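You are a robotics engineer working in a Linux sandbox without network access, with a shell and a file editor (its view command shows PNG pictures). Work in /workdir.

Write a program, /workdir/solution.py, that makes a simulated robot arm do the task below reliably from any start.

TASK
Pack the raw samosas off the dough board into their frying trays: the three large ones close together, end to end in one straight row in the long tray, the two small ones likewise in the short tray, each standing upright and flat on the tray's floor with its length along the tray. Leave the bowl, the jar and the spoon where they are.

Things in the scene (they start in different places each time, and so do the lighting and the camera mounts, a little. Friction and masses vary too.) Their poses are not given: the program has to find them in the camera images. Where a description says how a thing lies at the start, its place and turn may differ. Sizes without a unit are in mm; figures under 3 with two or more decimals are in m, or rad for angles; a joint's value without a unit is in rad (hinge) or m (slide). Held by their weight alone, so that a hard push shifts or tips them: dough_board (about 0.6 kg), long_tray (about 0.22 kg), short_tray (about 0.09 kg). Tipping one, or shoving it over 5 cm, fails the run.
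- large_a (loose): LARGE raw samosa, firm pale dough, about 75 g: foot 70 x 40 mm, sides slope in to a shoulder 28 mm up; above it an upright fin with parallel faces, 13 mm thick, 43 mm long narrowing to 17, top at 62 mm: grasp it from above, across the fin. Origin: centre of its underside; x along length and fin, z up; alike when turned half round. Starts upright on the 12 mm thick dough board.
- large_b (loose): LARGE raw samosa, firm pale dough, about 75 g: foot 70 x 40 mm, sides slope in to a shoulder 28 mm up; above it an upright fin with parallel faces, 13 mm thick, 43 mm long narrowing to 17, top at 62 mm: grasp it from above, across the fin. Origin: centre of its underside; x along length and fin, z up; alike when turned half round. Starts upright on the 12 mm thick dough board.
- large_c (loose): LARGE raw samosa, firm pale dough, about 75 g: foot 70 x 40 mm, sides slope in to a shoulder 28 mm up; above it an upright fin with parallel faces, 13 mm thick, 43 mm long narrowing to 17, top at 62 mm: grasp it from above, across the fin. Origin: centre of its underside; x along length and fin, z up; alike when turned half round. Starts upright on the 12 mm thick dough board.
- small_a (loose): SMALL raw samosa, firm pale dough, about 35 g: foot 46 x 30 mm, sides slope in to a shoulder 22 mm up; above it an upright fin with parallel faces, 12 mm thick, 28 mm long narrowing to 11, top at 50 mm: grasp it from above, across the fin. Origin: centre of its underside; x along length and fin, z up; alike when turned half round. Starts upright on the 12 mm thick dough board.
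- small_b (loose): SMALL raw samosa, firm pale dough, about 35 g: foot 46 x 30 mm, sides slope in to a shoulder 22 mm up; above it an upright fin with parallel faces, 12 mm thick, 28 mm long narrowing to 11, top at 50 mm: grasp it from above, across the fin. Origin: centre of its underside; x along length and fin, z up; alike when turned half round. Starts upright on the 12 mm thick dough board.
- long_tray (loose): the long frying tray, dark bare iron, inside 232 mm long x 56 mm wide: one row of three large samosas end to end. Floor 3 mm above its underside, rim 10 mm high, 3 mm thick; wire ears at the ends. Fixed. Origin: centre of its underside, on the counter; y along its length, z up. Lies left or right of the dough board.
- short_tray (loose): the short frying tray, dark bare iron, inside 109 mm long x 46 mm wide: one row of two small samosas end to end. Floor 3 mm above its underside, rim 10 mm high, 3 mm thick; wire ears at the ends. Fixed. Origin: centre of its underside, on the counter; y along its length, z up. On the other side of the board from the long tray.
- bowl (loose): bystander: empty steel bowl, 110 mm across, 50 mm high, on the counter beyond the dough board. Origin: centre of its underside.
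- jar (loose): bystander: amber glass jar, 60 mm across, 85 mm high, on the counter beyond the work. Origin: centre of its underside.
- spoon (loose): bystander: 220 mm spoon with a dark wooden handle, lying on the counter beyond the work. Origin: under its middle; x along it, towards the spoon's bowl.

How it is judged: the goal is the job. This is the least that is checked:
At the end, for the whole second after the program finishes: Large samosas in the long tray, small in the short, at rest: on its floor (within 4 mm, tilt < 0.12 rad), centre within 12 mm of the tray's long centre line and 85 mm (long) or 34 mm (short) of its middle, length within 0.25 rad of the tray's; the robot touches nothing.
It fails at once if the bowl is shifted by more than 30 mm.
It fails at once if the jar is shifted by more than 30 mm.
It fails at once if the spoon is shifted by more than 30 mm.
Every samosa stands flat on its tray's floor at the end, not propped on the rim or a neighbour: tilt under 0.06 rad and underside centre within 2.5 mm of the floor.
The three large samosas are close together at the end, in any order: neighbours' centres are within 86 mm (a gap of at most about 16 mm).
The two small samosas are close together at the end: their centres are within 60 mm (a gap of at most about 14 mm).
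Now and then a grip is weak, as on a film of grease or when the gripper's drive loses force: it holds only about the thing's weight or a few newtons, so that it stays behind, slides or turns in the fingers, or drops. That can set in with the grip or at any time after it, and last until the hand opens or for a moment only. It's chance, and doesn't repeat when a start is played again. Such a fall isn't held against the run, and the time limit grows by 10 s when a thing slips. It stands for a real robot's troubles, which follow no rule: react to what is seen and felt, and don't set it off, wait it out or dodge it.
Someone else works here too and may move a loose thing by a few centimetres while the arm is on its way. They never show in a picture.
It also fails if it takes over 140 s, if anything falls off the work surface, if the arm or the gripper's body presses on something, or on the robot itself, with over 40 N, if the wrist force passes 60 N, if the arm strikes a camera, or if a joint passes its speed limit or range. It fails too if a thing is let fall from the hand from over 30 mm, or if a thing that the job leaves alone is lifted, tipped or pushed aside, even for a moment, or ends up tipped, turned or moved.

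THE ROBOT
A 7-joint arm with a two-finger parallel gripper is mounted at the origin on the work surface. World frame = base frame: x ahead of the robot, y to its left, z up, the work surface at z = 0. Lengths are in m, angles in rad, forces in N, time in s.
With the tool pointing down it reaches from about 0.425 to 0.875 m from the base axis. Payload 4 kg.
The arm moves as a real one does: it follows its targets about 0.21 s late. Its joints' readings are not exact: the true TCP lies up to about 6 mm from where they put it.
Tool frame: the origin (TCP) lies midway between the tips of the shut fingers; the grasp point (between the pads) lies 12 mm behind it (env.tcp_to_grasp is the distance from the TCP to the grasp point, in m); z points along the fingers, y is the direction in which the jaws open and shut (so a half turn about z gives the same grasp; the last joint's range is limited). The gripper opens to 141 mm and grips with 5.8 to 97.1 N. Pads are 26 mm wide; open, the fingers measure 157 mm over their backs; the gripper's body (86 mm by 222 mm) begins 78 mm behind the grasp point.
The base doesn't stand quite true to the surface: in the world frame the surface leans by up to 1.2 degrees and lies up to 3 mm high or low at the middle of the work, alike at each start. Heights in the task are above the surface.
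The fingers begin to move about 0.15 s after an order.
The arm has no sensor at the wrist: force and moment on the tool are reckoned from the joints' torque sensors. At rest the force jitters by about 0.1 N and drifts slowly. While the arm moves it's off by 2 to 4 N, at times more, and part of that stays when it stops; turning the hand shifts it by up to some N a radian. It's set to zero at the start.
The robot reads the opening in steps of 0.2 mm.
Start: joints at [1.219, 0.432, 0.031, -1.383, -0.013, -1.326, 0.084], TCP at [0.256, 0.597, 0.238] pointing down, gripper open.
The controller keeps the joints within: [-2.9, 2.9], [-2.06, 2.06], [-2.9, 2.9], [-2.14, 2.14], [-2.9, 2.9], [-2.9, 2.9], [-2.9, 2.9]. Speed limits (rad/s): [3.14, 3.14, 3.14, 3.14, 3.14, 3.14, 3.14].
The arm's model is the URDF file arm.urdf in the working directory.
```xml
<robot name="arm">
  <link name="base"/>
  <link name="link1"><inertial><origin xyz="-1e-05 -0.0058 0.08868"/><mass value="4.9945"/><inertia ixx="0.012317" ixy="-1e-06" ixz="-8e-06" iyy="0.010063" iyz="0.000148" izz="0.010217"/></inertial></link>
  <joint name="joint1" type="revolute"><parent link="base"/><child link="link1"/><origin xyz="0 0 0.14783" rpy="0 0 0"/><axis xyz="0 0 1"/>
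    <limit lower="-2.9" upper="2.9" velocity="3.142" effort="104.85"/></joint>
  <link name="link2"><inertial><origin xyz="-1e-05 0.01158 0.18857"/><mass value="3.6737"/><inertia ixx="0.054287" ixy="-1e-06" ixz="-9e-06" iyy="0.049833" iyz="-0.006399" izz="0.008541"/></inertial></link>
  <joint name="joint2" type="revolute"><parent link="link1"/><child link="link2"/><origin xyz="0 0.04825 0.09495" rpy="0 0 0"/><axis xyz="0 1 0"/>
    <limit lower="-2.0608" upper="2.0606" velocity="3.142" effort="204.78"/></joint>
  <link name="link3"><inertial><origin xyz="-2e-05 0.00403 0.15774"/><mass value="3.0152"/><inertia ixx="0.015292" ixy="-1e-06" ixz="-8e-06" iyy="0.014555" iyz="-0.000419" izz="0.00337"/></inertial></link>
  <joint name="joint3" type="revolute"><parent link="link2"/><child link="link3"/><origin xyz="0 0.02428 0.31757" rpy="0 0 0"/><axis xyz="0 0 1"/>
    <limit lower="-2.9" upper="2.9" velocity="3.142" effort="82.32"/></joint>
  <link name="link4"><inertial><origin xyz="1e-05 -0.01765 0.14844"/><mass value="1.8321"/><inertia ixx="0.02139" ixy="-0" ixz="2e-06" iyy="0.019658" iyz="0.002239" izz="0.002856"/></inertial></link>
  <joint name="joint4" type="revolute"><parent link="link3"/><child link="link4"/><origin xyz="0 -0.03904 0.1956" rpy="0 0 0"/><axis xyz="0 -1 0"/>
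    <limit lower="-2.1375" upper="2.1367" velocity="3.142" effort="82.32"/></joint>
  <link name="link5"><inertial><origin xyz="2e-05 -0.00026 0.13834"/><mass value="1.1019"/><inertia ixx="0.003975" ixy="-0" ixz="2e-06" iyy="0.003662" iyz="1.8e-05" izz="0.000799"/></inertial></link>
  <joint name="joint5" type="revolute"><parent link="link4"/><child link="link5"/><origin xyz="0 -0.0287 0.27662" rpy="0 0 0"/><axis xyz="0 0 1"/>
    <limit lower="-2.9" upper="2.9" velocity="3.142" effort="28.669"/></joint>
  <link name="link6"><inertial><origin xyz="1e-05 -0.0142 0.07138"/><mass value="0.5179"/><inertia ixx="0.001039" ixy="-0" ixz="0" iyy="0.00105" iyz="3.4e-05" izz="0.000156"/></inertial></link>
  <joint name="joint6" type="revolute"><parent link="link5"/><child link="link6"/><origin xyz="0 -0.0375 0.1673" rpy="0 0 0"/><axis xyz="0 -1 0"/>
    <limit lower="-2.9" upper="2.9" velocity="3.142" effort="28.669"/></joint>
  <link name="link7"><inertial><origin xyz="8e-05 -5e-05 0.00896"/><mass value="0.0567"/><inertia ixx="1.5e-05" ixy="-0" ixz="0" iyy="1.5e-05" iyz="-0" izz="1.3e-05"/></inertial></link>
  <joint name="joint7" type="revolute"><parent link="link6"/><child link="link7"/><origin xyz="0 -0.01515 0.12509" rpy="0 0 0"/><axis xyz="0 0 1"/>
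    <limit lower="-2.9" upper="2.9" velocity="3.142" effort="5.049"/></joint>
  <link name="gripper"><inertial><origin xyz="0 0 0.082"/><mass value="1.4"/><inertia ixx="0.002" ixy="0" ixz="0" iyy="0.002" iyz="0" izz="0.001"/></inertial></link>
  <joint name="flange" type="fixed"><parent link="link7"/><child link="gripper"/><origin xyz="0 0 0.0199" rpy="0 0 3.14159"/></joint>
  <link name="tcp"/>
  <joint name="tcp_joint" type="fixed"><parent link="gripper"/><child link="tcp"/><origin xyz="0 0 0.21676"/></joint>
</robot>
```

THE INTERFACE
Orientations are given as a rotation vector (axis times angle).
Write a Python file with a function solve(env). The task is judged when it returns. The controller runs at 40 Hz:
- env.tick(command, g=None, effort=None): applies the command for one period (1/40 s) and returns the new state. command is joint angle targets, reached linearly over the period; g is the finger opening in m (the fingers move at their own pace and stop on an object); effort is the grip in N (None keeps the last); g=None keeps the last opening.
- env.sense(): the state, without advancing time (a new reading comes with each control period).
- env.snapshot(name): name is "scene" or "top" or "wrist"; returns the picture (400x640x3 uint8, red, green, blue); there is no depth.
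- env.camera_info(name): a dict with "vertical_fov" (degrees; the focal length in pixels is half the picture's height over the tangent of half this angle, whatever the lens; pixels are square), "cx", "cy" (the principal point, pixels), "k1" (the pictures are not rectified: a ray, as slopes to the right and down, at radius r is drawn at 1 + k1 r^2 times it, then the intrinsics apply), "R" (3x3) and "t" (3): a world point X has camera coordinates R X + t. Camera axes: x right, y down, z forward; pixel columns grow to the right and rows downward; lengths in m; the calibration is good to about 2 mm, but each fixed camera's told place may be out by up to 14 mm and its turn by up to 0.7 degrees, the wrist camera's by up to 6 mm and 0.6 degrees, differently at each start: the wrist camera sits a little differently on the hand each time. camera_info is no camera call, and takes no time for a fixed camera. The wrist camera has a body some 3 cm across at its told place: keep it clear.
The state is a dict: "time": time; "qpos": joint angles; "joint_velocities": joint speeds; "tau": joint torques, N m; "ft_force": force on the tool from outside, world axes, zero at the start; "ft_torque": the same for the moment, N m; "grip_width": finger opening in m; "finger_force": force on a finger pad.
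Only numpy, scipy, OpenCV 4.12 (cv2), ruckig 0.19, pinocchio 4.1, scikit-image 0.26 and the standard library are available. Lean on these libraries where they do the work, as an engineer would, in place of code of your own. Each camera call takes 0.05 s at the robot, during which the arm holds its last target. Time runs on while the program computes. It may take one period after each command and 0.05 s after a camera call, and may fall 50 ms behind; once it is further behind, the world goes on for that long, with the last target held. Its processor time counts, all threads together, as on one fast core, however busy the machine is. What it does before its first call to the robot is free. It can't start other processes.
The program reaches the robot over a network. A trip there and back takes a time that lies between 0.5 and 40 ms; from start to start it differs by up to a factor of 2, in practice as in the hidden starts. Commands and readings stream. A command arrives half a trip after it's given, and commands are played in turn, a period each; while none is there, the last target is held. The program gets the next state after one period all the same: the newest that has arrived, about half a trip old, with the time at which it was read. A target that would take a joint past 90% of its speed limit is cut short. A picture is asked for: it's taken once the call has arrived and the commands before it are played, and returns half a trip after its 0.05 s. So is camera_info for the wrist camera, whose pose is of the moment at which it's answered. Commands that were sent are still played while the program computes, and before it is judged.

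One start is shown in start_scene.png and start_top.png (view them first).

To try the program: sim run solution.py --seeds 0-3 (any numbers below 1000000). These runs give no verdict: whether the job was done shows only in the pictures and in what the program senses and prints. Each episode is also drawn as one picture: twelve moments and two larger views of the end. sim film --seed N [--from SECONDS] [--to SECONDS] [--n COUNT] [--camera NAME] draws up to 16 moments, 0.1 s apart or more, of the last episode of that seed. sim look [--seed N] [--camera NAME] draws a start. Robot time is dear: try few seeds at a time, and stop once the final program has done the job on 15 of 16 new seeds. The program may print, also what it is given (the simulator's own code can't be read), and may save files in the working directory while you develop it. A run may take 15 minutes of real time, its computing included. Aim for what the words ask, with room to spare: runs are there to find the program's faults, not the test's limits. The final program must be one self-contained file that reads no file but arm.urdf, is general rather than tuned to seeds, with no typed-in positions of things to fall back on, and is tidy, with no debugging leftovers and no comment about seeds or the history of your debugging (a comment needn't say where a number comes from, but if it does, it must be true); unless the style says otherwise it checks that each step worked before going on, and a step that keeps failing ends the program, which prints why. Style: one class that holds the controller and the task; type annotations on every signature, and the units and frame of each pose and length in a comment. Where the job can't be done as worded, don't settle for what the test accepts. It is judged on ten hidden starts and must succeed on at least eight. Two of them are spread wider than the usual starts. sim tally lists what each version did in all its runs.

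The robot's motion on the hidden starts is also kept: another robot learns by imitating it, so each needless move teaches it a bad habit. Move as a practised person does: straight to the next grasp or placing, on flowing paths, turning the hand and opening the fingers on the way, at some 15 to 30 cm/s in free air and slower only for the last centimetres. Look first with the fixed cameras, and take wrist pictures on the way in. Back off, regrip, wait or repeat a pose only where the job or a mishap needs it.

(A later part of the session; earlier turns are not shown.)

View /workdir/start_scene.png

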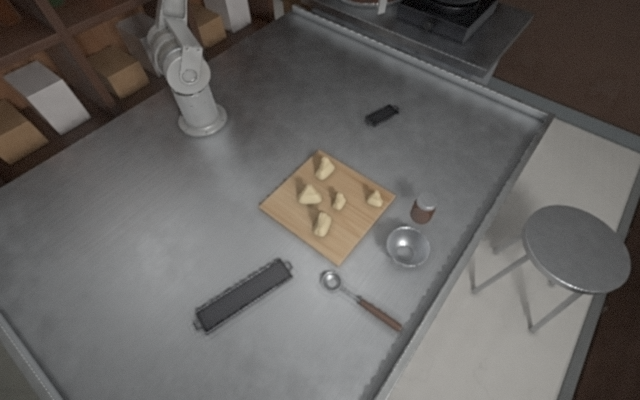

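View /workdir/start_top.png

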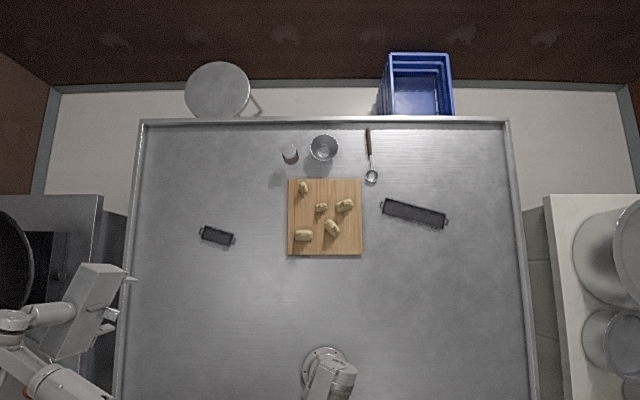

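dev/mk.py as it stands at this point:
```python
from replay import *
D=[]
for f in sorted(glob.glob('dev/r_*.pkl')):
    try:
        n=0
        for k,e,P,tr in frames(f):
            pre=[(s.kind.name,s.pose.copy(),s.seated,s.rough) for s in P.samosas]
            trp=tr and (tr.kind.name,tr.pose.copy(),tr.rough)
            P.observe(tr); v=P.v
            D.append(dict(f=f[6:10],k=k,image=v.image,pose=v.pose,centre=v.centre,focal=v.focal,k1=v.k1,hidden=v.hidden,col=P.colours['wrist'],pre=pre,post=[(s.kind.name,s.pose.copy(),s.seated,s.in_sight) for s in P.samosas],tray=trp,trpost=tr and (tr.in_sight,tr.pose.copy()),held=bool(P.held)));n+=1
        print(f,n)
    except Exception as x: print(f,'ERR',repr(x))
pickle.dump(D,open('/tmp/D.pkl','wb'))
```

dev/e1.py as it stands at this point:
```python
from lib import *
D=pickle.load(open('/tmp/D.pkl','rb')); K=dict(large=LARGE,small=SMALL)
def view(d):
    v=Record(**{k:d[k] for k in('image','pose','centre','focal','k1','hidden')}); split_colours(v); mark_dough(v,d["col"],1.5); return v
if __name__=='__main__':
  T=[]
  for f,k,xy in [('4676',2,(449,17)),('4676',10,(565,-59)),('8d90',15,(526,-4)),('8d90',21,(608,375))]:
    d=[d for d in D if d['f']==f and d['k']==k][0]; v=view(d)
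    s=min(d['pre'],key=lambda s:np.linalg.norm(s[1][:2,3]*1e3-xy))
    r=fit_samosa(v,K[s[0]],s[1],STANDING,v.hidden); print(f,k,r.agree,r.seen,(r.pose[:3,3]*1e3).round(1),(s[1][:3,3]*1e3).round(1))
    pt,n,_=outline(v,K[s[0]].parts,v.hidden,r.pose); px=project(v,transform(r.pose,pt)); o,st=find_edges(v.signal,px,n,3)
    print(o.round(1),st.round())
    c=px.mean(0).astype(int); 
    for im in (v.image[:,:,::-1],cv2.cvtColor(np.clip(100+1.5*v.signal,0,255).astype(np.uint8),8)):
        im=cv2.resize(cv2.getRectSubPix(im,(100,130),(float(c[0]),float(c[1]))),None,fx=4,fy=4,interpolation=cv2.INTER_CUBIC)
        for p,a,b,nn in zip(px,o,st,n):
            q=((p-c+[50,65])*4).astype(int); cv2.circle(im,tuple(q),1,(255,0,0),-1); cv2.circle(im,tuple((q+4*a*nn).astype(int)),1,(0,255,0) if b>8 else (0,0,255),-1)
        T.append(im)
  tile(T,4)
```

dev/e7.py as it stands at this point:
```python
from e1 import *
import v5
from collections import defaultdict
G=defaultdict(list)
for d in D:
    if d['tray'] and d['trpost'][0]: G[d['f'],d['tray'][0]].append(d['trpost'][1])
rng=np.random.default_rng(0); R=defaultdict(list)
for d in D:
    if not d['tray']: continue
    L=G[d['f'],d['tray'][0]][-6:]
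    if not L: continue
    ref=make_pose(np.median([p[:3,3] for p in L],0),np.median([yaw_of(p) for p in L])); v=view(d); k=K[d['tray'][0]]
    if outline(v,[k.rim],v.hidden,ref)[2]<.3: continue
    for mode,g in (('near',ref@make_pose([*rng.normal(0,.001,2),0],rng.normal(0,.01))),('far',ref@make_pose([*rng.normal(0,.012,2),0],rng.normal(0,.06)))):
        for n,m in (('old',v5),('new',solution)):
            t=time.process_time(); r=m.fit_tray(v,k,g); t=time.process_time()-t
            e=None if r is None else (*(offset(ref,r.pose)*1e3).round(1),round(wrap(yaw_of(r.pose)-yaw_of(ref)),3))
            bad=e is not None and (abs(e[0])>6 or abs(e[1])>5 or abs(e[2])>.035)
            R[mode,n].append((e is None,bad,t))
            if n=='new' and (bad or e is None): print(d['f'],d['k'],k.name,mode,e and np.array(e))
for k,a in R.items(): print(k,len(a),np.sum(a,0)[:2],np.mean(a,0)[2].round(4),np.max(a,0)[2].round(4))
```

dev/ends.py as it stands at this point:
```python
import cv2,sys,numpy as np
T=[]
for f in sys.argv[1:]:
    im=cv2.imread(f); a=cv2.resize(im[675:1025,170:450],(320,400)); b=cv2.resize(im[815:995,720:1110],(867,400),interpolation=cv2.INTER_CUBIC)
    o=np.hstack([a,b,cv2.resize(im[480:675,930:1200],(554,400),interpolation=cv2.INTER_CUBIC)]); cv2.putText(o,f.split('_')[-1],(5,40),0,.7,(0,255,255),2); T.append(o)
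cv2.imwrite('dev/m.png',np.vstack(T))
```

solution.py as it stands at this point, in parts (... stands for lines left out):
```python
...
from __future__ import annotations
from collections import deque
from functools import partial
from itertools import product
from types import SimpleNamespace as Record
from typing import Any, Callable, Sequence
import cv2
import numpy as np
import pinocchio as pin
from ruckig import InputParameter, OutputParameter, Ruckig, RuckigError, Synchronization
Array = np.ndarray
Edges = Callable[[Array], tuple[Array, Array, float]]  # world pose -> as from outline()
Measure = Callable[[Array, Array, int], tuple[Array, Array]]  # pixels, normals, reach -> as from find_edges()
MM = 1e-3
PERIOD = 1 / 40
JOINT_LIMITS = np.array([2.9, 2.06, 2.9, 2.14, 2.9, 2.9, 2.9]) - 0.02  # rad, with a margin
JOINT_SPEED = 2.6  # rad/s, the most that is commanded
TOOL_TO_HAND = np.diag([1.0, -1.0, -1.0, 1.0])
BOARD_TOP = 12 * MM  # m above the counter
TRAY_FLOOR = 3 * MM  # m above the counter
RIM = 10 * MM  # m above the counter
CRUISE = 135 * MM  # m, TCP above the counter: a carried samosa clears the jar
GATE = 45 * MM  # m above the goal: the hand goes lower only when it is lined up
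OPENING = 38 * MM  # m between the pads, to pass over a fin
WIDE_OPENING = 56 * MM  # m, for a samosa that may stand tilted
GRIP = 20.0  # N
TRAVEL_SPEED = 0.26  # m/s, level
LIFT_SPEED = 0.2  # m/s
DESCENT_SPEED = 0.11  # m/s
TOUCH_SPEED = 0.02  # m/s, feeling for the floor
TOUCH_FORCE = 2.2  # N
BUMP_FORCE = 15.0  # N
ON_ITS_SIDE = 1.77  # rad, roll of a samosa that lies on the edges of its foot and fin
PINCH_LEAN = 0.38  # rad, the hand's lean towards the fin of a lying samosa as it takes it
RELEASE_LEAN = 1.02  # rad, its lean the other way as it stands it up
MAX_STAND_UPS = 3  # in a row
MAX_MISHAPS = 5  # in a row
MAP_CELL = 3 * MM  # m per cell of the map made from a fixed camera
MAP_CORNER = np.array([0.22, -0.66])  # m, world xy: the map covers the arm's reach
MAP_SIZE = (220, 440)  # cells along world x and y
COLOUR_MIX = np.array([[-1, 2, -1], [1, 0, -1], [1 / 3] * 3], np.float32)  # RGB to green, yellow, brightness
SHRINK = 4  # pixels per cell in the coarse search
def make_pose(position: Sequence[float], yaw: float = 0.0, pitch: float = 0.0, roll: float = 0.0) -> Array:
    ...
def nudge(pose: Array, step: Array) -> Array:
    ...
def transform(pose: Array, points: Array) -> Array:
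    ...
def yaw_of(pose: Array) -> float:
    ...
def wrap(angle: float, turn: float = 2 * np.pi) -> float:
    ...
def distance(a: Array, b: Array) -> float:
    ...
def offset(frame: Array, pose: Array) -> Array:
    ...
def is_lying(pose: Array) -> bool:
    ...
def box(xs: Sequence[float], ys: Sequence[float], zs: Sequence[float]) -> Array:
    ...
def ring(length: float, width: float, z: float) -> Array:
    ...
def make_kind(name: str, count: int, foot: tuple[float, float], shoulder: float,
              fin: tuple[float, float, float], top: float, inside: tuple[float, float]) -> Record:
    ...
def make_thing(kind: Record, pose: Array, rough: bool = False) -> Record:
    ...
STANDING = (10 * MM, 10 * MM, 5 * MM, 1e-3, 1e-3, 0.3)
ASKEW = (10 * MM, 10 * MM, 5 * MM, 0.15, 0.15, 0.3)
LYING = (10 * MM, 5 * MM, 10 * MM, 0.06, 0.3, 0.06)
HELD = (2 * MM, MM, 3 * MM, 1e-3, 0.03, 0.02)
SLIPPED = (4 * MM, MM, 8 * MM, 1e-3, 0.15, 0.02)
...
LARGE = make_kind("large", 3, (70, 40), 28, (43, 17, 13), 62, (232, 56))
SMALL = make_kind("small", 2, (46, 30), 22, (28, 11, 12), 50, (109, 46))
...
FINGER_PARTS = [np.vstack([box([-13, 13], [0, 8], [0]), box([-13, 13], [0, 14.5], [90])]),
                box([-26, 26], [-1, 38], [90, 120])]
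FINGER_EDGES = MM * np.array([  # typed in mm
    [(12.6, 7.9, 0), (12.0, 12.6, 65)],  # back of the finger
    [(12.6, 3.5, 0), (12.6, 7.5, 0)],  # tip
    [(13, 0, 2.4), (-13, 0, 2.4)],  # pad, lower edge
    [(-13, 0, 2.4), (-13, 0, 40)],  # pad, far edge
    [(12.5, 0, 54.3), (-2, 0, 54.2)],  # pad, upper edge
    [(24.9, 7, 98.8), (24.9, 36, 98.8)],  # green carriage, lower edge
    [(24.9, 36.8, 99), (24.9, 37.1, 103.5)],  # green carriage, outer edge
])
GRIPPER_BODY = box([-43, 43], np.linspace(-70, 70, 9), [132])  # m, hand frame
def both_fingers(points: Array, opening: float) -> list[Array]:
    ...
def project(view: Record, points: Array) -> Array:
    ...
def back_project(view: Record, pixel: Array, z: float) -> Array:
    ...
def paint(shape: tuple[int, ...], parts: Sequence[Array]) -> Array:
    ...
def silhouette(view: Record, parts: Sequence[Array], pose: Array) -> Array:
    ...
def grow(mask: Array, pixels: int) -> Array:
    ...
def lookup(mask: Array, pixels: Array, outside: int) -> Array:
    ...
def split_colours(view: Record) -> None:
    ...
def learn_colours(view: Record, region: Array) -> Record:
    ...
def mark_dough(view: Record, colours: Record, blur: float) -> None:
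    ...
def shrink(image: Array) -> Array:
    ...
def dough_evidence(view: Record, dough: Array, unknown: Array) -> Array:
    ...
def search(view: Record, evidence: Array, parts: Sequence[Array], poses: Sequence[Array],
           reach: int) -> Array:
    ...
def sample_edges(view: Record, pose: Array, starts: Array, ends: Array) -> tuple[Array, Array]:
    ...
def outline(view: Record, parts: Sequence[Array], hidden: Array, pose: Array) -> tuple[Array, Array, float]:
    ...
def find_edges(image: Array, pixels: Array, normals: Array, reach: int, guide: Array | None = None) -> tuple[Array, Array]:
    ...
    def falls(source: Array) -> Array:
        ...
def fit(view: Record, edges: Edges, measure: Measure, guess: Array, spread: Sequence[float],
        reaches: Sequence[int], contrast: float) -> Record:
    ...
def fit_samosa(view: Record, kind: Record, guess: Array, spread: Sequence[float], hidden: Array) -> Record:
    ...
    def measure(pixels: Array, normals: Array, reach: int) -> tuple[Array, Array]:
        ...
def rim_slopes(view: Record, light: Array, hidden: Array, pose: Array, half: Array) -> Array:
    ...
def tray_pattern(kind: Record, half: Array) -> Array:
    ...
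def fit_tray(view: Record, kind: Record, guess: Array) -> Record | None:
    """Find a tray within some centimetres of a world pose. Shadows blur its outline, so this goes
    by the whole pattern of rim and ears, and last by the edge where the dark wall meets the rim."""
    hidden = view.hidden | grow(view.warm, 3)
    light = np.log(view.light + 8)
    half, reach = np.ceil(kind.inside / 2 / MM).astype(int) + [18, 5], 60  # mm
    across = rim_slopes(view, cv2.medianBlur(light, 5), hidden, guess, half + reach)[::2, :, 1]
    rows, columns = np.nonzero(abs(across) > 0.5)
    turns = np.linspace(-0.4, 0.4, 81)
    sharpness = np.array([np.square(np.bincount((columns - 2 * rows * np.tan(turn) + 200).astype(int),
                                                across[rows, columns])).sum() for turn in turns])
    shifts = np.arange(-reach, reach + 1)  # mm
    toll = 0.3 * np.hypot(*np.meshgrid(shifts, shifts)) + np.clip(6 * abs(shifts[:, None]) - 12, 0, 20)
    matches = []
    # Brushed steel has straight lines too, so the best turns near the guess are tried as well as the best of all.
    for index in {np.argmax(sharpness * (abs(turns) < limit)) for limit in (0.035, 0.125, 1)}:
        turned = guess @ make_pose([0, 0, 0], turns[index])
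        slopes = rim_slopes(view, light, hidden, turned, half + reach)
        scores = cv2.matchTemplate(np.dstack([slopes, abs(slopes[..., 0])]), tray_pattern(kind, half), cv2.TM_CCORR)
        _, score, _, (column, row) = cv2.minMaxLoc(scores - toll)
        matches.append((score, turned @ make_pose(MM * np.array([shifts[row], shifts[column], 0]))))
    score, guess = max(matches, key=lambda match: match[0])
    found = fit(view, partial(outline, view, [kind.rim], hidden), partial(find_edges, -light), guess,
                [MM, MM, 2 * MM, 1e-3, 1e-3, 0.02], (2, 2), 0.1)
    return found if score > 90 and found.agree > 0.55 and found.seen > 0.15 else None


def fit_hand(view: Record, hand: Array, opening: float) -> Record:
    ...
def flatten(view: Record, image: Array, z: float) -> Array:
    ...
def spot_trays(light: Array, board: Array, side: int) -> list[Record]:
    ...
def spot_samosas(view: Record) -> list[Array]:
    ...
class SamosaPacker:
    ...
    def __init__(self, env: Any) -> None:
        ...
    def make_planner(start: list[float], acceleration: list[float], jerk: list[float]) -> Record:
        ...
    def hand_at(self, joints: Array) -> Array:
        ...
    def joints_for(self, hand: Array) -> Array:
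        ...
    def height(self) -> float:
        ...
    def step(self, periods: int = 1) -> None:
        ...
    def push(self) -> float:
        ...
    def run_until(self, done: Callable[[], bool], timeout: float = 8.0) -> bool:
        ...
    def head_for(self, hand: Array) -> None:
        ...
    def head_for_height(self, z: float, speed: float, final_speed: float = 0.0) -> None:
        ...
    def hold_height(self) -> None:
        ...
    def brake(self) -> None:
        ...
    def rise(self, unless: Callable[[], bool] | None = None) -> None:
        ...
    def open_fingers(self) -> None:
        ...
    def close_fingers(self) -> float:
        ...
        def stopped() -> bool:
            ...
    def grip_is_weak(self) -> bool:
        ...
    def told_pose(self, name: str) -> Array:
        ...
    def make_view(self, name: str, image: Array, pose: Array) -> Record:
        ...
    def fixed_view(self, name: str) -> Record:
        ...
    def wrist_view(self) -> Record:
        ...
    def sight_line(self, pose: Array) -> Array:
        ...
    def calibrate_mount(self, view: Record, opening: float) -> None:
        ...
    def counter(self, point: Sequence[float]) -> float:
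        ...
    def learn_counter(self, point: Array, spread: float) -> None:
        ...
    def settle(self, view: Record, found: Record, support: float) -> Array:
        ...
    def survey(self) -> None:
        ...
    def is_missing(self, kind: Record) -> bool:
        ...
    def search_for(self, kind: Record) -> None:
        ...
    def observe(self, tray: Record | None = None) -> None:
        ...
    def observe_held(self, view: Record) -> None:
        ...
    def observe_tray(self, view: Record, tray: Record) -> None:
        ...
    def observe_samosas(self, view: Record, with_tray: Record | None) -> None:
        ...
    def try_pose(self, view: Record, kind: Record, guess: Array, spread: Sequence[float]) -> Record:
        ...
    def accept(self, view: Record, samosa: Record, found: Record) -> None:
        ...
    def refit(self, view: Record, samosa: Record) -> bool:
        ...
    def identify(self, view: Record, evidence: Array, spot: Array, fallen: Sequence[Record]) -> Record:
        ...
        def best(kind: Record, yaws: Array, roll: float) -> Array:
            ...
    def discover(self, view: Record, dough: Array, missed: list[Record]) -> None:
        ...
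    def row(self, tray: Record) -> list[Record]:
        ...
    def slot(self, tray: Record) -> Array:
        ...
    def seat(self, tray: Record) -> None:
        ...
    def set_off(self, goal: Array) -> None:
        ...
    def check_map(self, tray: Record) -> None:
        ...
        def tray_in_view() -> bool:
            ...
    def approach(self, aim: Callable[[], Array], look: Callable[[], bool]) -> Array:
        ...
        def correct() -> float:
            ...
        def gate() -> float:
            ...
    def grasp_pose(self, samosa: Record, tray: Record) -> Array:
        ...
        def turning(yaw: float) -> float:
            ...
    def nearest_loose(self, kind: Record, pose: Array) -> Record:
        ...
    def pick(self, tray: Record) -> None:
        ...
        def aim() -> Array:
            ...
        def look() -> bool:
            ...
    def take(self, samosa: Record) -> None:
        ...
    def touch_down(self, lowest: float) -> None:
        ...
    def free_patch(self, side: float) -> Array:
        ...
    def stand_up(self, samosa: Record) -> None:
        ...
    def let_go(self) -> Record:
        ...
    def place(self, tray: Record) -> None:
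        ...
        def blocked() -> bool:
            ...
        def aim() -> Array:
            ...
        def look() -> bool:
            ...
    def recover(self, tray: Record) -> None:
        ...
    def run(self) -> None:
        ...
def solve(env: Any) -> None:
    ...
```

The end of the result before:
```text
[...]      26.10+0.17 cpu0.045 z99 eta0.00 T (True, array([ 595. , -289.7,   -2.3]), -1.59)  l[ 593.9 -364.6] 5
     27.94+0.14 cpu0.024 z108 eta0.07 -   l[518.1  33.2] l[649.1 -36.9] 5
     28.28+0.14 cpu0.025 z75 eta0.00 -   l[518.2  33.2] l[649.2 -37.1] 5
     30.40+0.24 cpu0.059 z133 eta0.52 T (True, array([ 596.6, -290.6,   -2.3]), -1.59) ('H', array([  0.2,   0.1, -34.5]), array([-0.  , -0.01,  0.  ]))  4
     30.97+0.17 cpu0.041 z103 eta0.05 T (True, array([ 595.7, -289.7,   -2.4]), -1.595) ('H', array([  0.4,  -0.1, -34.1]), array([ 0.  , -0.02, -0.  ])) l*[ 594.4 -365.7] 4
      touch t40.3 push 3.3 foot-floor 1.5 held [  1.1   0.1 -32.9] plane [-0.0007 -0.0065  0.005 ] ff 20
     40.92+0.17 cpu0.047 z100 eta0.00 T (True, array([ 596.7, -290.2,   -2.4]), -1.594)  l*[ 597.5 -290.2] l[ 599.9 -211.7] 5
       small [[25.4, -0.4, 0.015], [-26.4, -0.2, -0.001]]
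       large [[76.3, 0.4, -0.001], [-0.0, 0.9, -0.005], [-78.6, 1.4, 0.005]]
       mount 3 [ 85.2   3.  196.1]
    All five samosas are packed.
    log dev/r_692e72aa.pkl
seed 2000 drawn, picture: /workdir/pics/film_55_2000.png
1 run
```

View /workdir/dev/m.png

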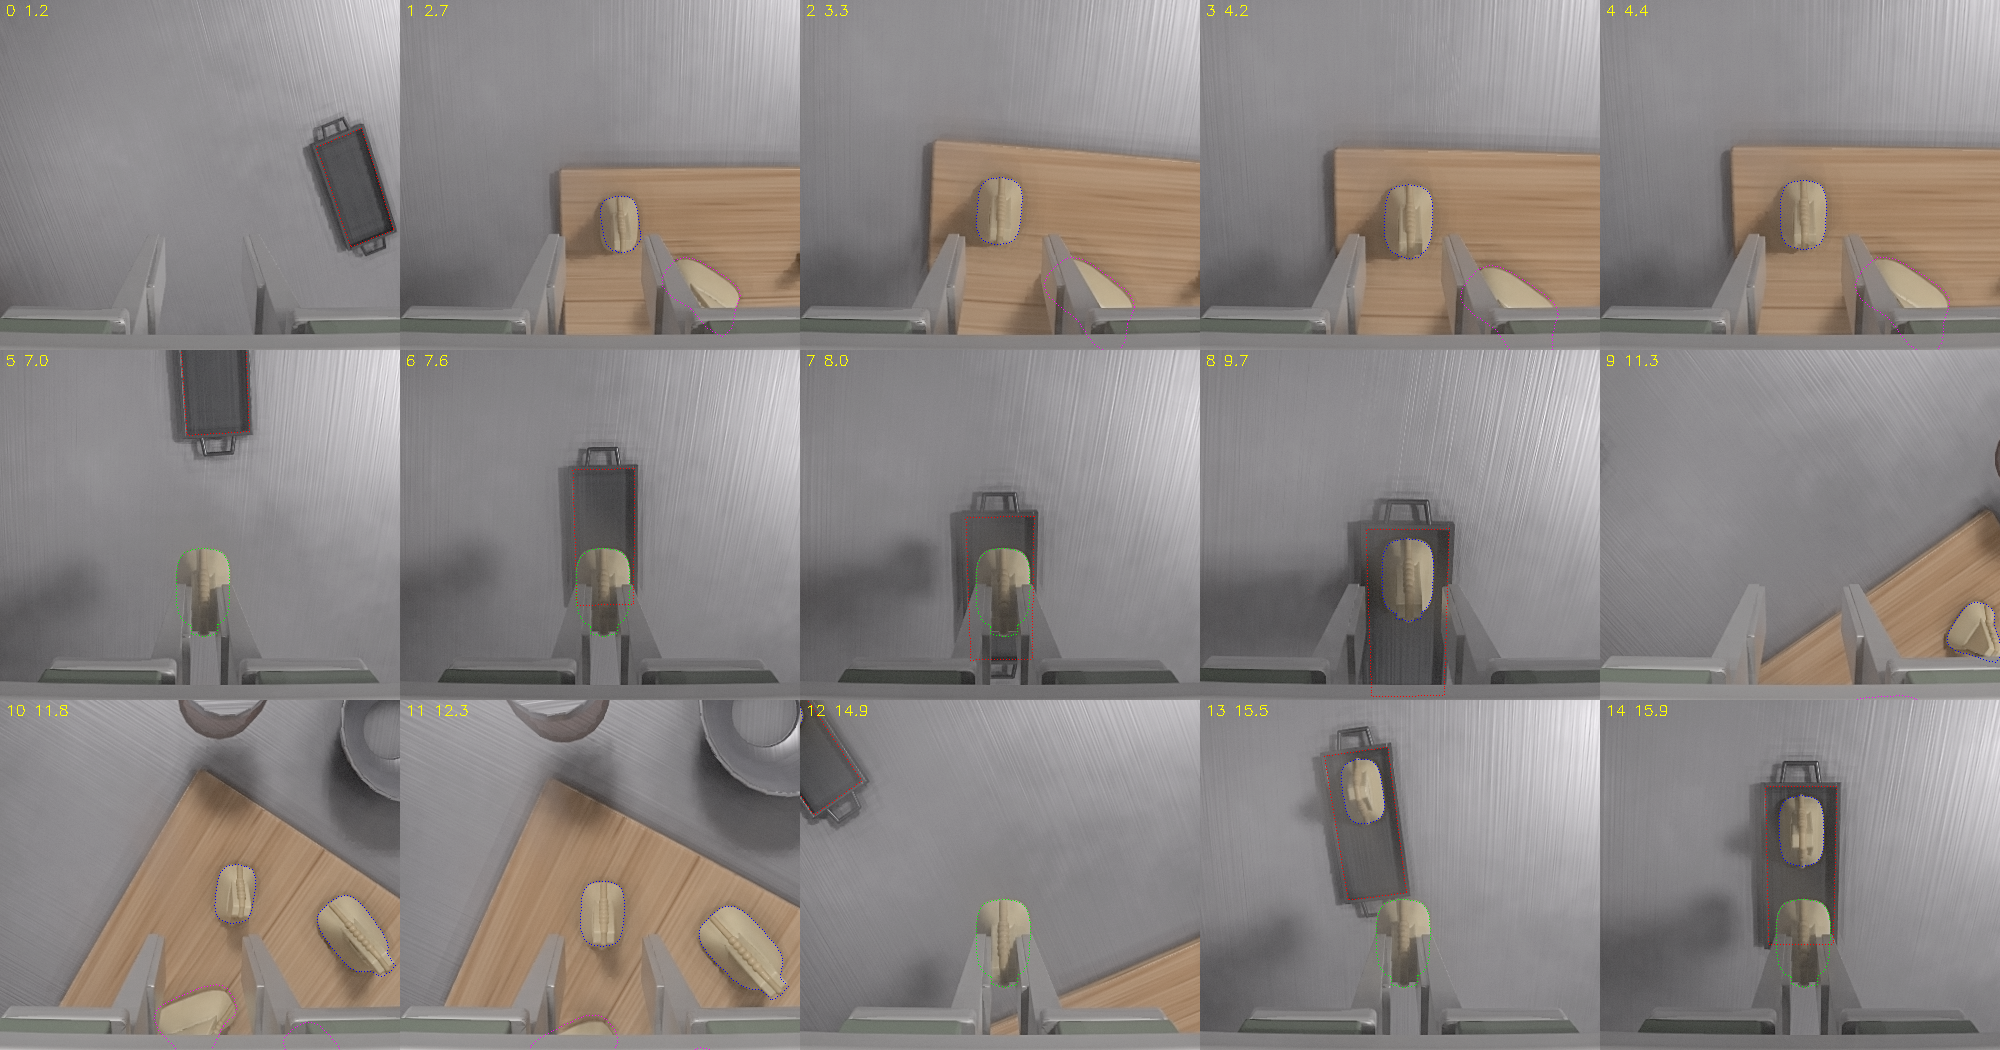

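```bash
cd /workdir && python3 dev/mk.py > /dev/null; cat > dev/e17.py <<'E'
from e1 import *
import inspect
from collections import defaultdict
G=dict(vars(solution)); exec(inspect.getsource(fit_tray).replace("    return found if","    return score,found\n    return found if"),G); ft=G['fit_tray']
R=defaultdict(list); F=[]; rng=np.random.default_rng(0)
for d in D:
    if not d['tray']: continue
    v=view(d); k=K[d['tray'][0]]; g=d['trpost'][1]
    if outline(v,[k.rim],v.hidden,g)[2]<.1: continue
    s,r=ft(v,k,g); R[d['f'],k.name].append((s,r.agree,r.seen))
    if d['f']=='692e' and k is SMALL: print(d['k'],round(s),round(r.agree,2),round(r.seen,2))
    s,r=ft(v,k,g@make_pose([0,rng.choice([-.13,.13]),0])); F.append((s,r.agree,r.seen))
for k,a in R.items(): print(k,np.min(a,0).round(2),end=' | ')
F=np.array(F); print('\nfalse',np.percentile(F,[50,90,99,100],axis=0).round(2)); print(F[(F[:,0]>60)&(F[:,1]>.4)&(F[:,2]>.1)].round(2))
E
python3 dev/e17.py
```

```text
0 455 0.96 1.0
5 226 0.96 0.52
6 188 0.71 0.61
7 115 0.51 0.47
8 116 0.71 0.38
12 195 0.88 0.65
13 257 0.82 0.94
14 228 0.79 0.78
15 292 0.81 0.79
('1444', 'small') [168.34   0.79   0.36] | ('1444', 'large') [130.45   0.84   0.17] | ('15ac', 'large') [193.19   0.9    0.26] | ('21bb', 'large') [141.01   0.49   0.17] | ('21bb', 'small') [125.85   0.84   0.35] | ('2e97', 'large') [267.8    0.92   0.27] | ('2e97', 'small') [173.05   0.86   0.47] | ('3384', 'small') [112.7    0.81   0.12] | ('3384', 'large') [223.49   0.89   0.26] | ('4676', 'large') [185.67   0.81   0.25] | ('4676', 'small') [118.46   0.88   0.18] | ('4e0f', 'large') [207.44   0.84   0.2 ] | ('4e0f', 'small') [169.62   0.86   0.41] | ('6134', 'small') [142.43   0.84   0.24] | ('6134', 'large') [186.2    0.94   0.2 ] | ('692e', 'small') [114.62   0.51   0.38] | ('692e', 'large') [137.56   0.54   0.18] | ('899a', 'large') [231.07   0.92   0.23] | ('899a', 'small') [205.91   0.8    0.43] | ('8d90', 'large') [103.96   0.76   0.21] | ('8d90', 'small')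 [63.26  0.69  0.25] | ('8ebf', 'small') [181.95   0.81   0.35] | ('8ebf', 'large') [142.12   0.82   0.12] | ('9076', 'small') [161.16   0.9    0.34] | ('9076', 'large') [182.78   0.87   0.2 ] | ('9637', 'small') [221.34   0.87   0.43] | ('9637', 'large') [258.85   0.92   0.22] | ('98f1', 'large') [212.84   0.95   0.17] | ('98f1', 'small') [186.98   0.77   0.39] | ('c0e2', 'large') [198.53   0.97   0.27] | ('c0e2', 'small') [164.8    0.86   0.24] | ('d18e', 'large') [217.73   0.91   0.21] | ('d18e', 'small') [183.83   0.8    0.27] | ('f35a', 'large') [210.94   0.92   0.26] | ('f35a', 'small') [127.05   0.83   0.18] | 
false [[  7.56   0.07   0.69]
 [ 53.25   0.29   1.  ]
 [128.83   0.51   1.  ]
 [151.09   0.62   1.  ]]
[[151.09   0.43   0.27]
 [ 67.66   0.44   0.2 ]
 [ 70.08   0.46   0.52]
 [ 69.8    0.44   1.  ]
 [ 60.78   0.51   1.  ]
 [ 64.42   0.42   0.95]
 [ 67.61   0.52   1.  ]
 [ 85.73   0.62   1.  ]]
```

```bash
cd /workdir && cat > dev/e18.py <<'E'
from e1 import *
from collections import defaultdict
R=defaultdict(list); T=[]
for d in D:
    if not d['tray']: continue
    v=view(d); k=K[d['tray'][0]]; m=silhouette(v,[k.rim],d['trpost'][1])&(1-v.hidden)
    for n,p,_,_ in d['post']: m[grow(silhouette(v,K[n].parts,p),6)>0]=0
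    if m.sum()<800: continue
    m=m>0; R[d['f'],k.name].append((v.warm[m].mean(),np.percentile(v.yellow[m]-.16*v.soft_light[m]-4,75),np.median(v.yellow[m]),np.median(v.light[m])))
    if d['f']=='692e' and k is LARGE and len(T)<24 and d['k']%2: T+=[v.image[:350,200:440,::-1],cv2.cvtColor(v.warm*255,8)[:350,200:440]]
for k,a in R.items(): print(k,np.max(a,0)[:2].round(2),np.median(a,0)[2:].round(),end=' | ')
tile(T,6)
E
python3 dev/e18.py
```

View /workdir/dev/m.png

```text
('1444', 'small') [ 0.   -5.26] [-1. 45.] | ('1444', 'large') [ 0.   -3.32] [ 1. 50.] | ('15ac', 'large') [ 0.   -6.61] [-1. 47.] | ('21bb', 'large') [ 0.   -7.39] [-0. 55.] | ('21bb', 'small') [ 0.   -6.48] [ 1. 48.] | ('2e97', 'large') [ 0.  -7.3] [-2. 45.] | ('2e97', 'small') [ 0.   -6.28] [-2. 46.] | ('3384', 'small') [ 0.   -6.53] [-3. 35.] | ('3384', 'large') [ 0.   -6.57] [-2. 36.] | ('4676', 'large') [ 0.   -3.05] [ 0. 52.] | ('4676', 'small') [ 0.   -4.72] [-1. 53.] | ('4e0f', 'large') [ 0.   -8.84] [-3. 50.] | ('4e0f', 'small') [ 0.   -6.32] [-2. 46.] | ('6134', 'small') [  0.   -15.06] [-5. 68.] | ('6134', 'large') [  0.   -11.15] [-2. 61.] | ('692e', 'small') [ 0.   -4.54] [ 0. 59.] | ('692e', 'large') [ 0.01 -5.23] [ 2. 56.] | ('899a', 'large') [ 0. -7.] [-4. 34.] | ('899a', 'small') [ 0.   -9.64] [-4. 35.] | ('8d90', 'large') [ 0.   -3.49] [ 1. 50.] | ('8d90', 'small') [ 0.   -5.64] [-1. 54.] | ('8ebf', 'small') [ 0.   -7.05] [-1. 37.] | ('8ebf', 'large') [ 0.  -6.7] [-1. 38.] | ('9076', 'small') [ 0.   -5.04] [-2. 53.] | ('9076', 'large') [ 0.   -6.08] [-1. 49.] | ('9637', 'small') [ 0.   -6.73] [-2. 43.] | ('9637', 'large') [ 0.   -6.14] [-2. 39.] | ('98f1', 'large') [ 0.   -7.04] [-2. 48.] | ('98f1', 'small') [ 0.   -6.63] [-2. 49.] | ('c0e2', 'large') [ 0.   -7.54] [-1. 50.] | ('c0e2', 'small') [ 0.   -6.74] [-1. 51.] | ('d18e', 'large') [ 0.   -6.06] [-2. 31.] | ('d18e', 'small') [ 0.   -6.18] [-2. 36.] | ('f35a', 'large') [ 0.   -8.07] [-4. 44.] | ('f35a', 'small') [ 0.  -8.1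] [-4. 47.] |
```

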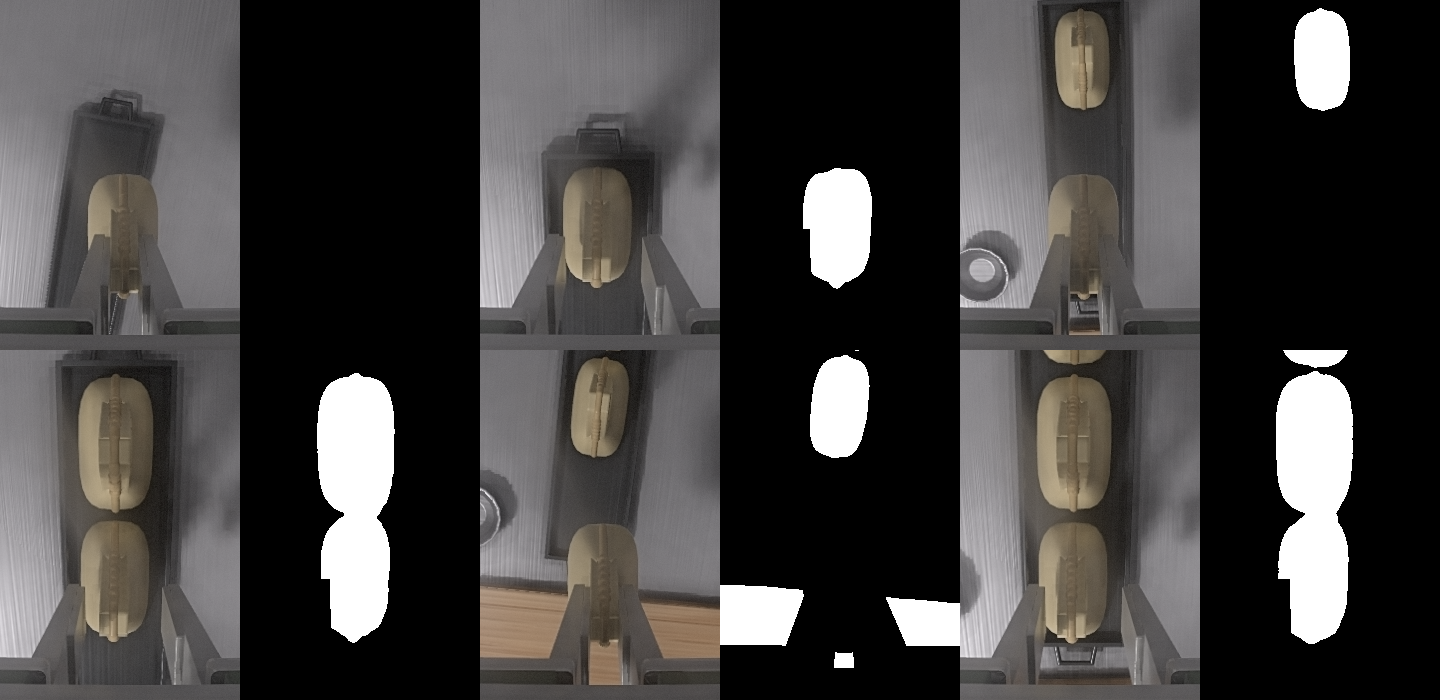

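```bash
cd /workdir && python3 - <<'E'
s=open('solution.py').read()
def rep(a,b):
    global s
    assert s.count(a)==1,a
    s=s.replace(a,b)
rep('''    score, guess = max(matches, key=lambda match: match[0])
    found = fit(view, partial(outline, view, [kind.rim], hidden), partial(find_edges, -light), guess,
                [MM, MM, 2 * MM, 1e-3, 1e-3, 0.02], (2, 2), 0.1)
    return found if score > 90 and found.agree > 0.55 and found.seen > 0.15 else None
''','''    score, match = max(matches, key=lambda match: match[0])
    found = fit(view, partial(outline, view, [kind.rim], hidden), partial(find_edges, -light), match,
                [MM, MM, 2 * MM, 1e-3, 1e-3, 0.02], (2, 2), 0.07)
    stayed = distance(found.pose, guess) < 4 * MM and abs(wrap(yaw_of(found.pose) - yaw_of(guess))) < 0.04
    least_score, least_agree = (55, 0.35) if stayed else (90, 0.55)  # it takes less to confirm a pose than to move it
    return found if score > least_score and found.agree > least_agree and found.seen > 0.15 else None
''')
rep("score, match = max(matches, key=lambda match: match[0])","score, match = max(matches, key=lambda scored: scored[0])")
open('solution.py','w').write(s)
E
python3 dev/e17.py | cut -c1-1800; python3 dev/e7.py | tail -4
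```

```text
0 455 0.99 1.0
5 226 0.99 0.52
6 188 0.87 0.61
7 115 0.64 0.46
8 116 0.94 0.38
12 195 0.87 0.65
13 257 0.93 0.94
14 228 0.9 0.78
15 292 0.9 0.79
('1444', 'small') [168.34   0.87   0.36] | ('1444', 'large') [130.45   0.9    0.17] | ('15ac', 'large') [193.19   0.96   0.26] | ('21bb', 'large') [141.01   0.65   0.17] | ('21bb', 'small') [125.85   0.91   0.35] | ('2e97', 'large') [267.8    0.92   0.27] | ('2e97', 'small') [173.05   0.87   0.48] | ('3384', 'small') [112.7    0.81   0.12] | ('3384', 'large') [223.49   0.89   0.26] | ('4676', 'large') [185.67   0.88   0.25] | ('4676', 'small') [118.46   0.88   0.18] | ('4e0f', 'large') [207.44   0.84   0.2 ] | ('4e0f', 'small') [169.62   0.88   0.41] | ('6134', 'small') [142.43   0.91   0.24] | ('6134', 'large') [186.2    0.96   0.2 ] | ('692e', 'small') [114.62   0.64   0.38] | ('692e', 'large') [137.56   0.8    0.18] | ('899a', 'large') [231.07   0.92   0.23] | ('899a', 'small') [205.91   0.8    0.43] | ('8d90', 'large') [103.96   0.8    0.21] | ('8d90', 'small') [63.26  0.74  0.25] | ('8ebf', 'small') [181.95   0.82   0.35] | ('8ebf', 'large') [142.12   0.82   0.12] | ('9076', 'small') [161.16   0.9    0.34] | ('9076', 'large') [182.78   0.92   0.2 ] | ('9637', 'small') [221.34   0.87   0.43] | ('9637', 'large') [258.85   0.92   0.22] | ('98f1', 'large') [212.84   0.95   0.17] | ('98f1', 'small') [186.98   0.77   0.39] | ('c0e2', 'large') [198.53   0.97   0.27] | ('c0e2', 'small') [164.8    0.86   0.24] | ('d18e', 'large') [217.73   0.91   0.21] | ('d18e', 'small') [183.83   0.8    0.27] | ('f35a', 'large') [210.94   0.95   0.26] | ('f35a', 'small') [127.05   0.83   0.18] | 
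false [[  7.56   0.16   0.69]
 [ 53.25   0.43   1.  ]
 [128.83   0.62   1.  ]
 [151.09   0.72   1.  ]]
[[115.69   0.43   0.66]
 [151.09   0.5    0.27]
 [ 67.66   0.46   0.2 ]
 [126.15   0.55   0.7 ]
 [118.07   0.6    0.66]
 [ 70.08   0.52   0.52]
 [ 69.8    0.61   1.  ]
 [ 60.78   0.57   1.  ]
 [ 64.42   0.52   0.95]
 [ 67.61   0.6    1.  ]
 [ 85.73   0.62   1.  ]
 [ 71.3    0.51   0.71]]
('near', 'old') 308 [2. 3.] 0.0163 0.038
('near', 'new') 308 [0. 3.] 0.0172 0.0247
('far', 'old') 308 [ 2. 29.] 0.016 0.022
('far', 'new') 308 [ 0. 32.] 0.0227 0.0431
```

```bash
cd /workdir && python3 - <<'E'
s=open('solution.py').read()
def rep(a,b):
    global s
    assert s.count(a)==1,a
    s=s.replace(a,b)
rep('''    least_score, least_agree = (55, 0.35) if stayed else (90, 0.55)  # it takes less to confirm a pose than to move it
    return found if score > least_score and found.agree > least_agree and found.seen > 0.15 else None
''','''    needed = (55, 0.4, 0.08) if stayed else (90, 0.6, 0.15)  # it takes less to confirm a pose than to move it
    return found if np.greater((score, found.agree, found.seen), needed).all() else None
''')
open('solution.py','w').write(s)
E
md5sum solution.py; cp solution.py dev/v10.py; sim run solution.py --seeds 3000-3003 | tee dev/o.txt; python3 dev/ends.py $(grep -o '/workdir/pics/.*png' dev/o.txt)
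```

View /workdir/dev/m.png

```text
ea79e9a22798e7f0fde1adb496c3f430  solution.py
seed 3000: ran (45.59 s, 0.06 s of it while the program computed)
  peaks (forces smoothed over 0.04 s; joint_speed as a share of its limit): {'wrist_N': 10.53, 'joint_speed': 0.4}; upsets: ['long_tray was moved 17 mm at 24.0 s']
  printed:
    All five samosas are packed.
seed 3001: ran (40.95 s, 0.06 s of it while the program computed)
  peaks (forces smoothed over 0.04 s; joint_speed as a share of its limit): {'wrist_N': 16.33, 'joint_speed': 0.45}
  printed:
    All five samosas are packed.
seed 3002: ran (42.42 s, 0.06 s of it while the program computed)
  peaks (forces smoothed over 0.04 s; joint_speed as a share of its limit): {'wrist_N': 15.29, 'joint_speed': 0.41}
  printed:
    All five samosas are packed.
seed 3003: ran (43.34 s, 0.06 s of it while the program computed)
  peaks (forces smoothed over 0.04 s; joint_speed as a share of its limit): {'wrist_N': 14.61, 'joint_speed': 0.44}
  printed:
    All five samosas are packed.
seed 3000 drawn, picture: /workdir/pics/film_59_3000.png
seed 3001 drawn, picture: /workdir/pics/film_59_3001.png
seed 3002 drawn, picture: /workdir/pics/film_59_3002.png
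seed 3003 drawn, picture: /workdir/pics/film_59_3003.png
4 run
```

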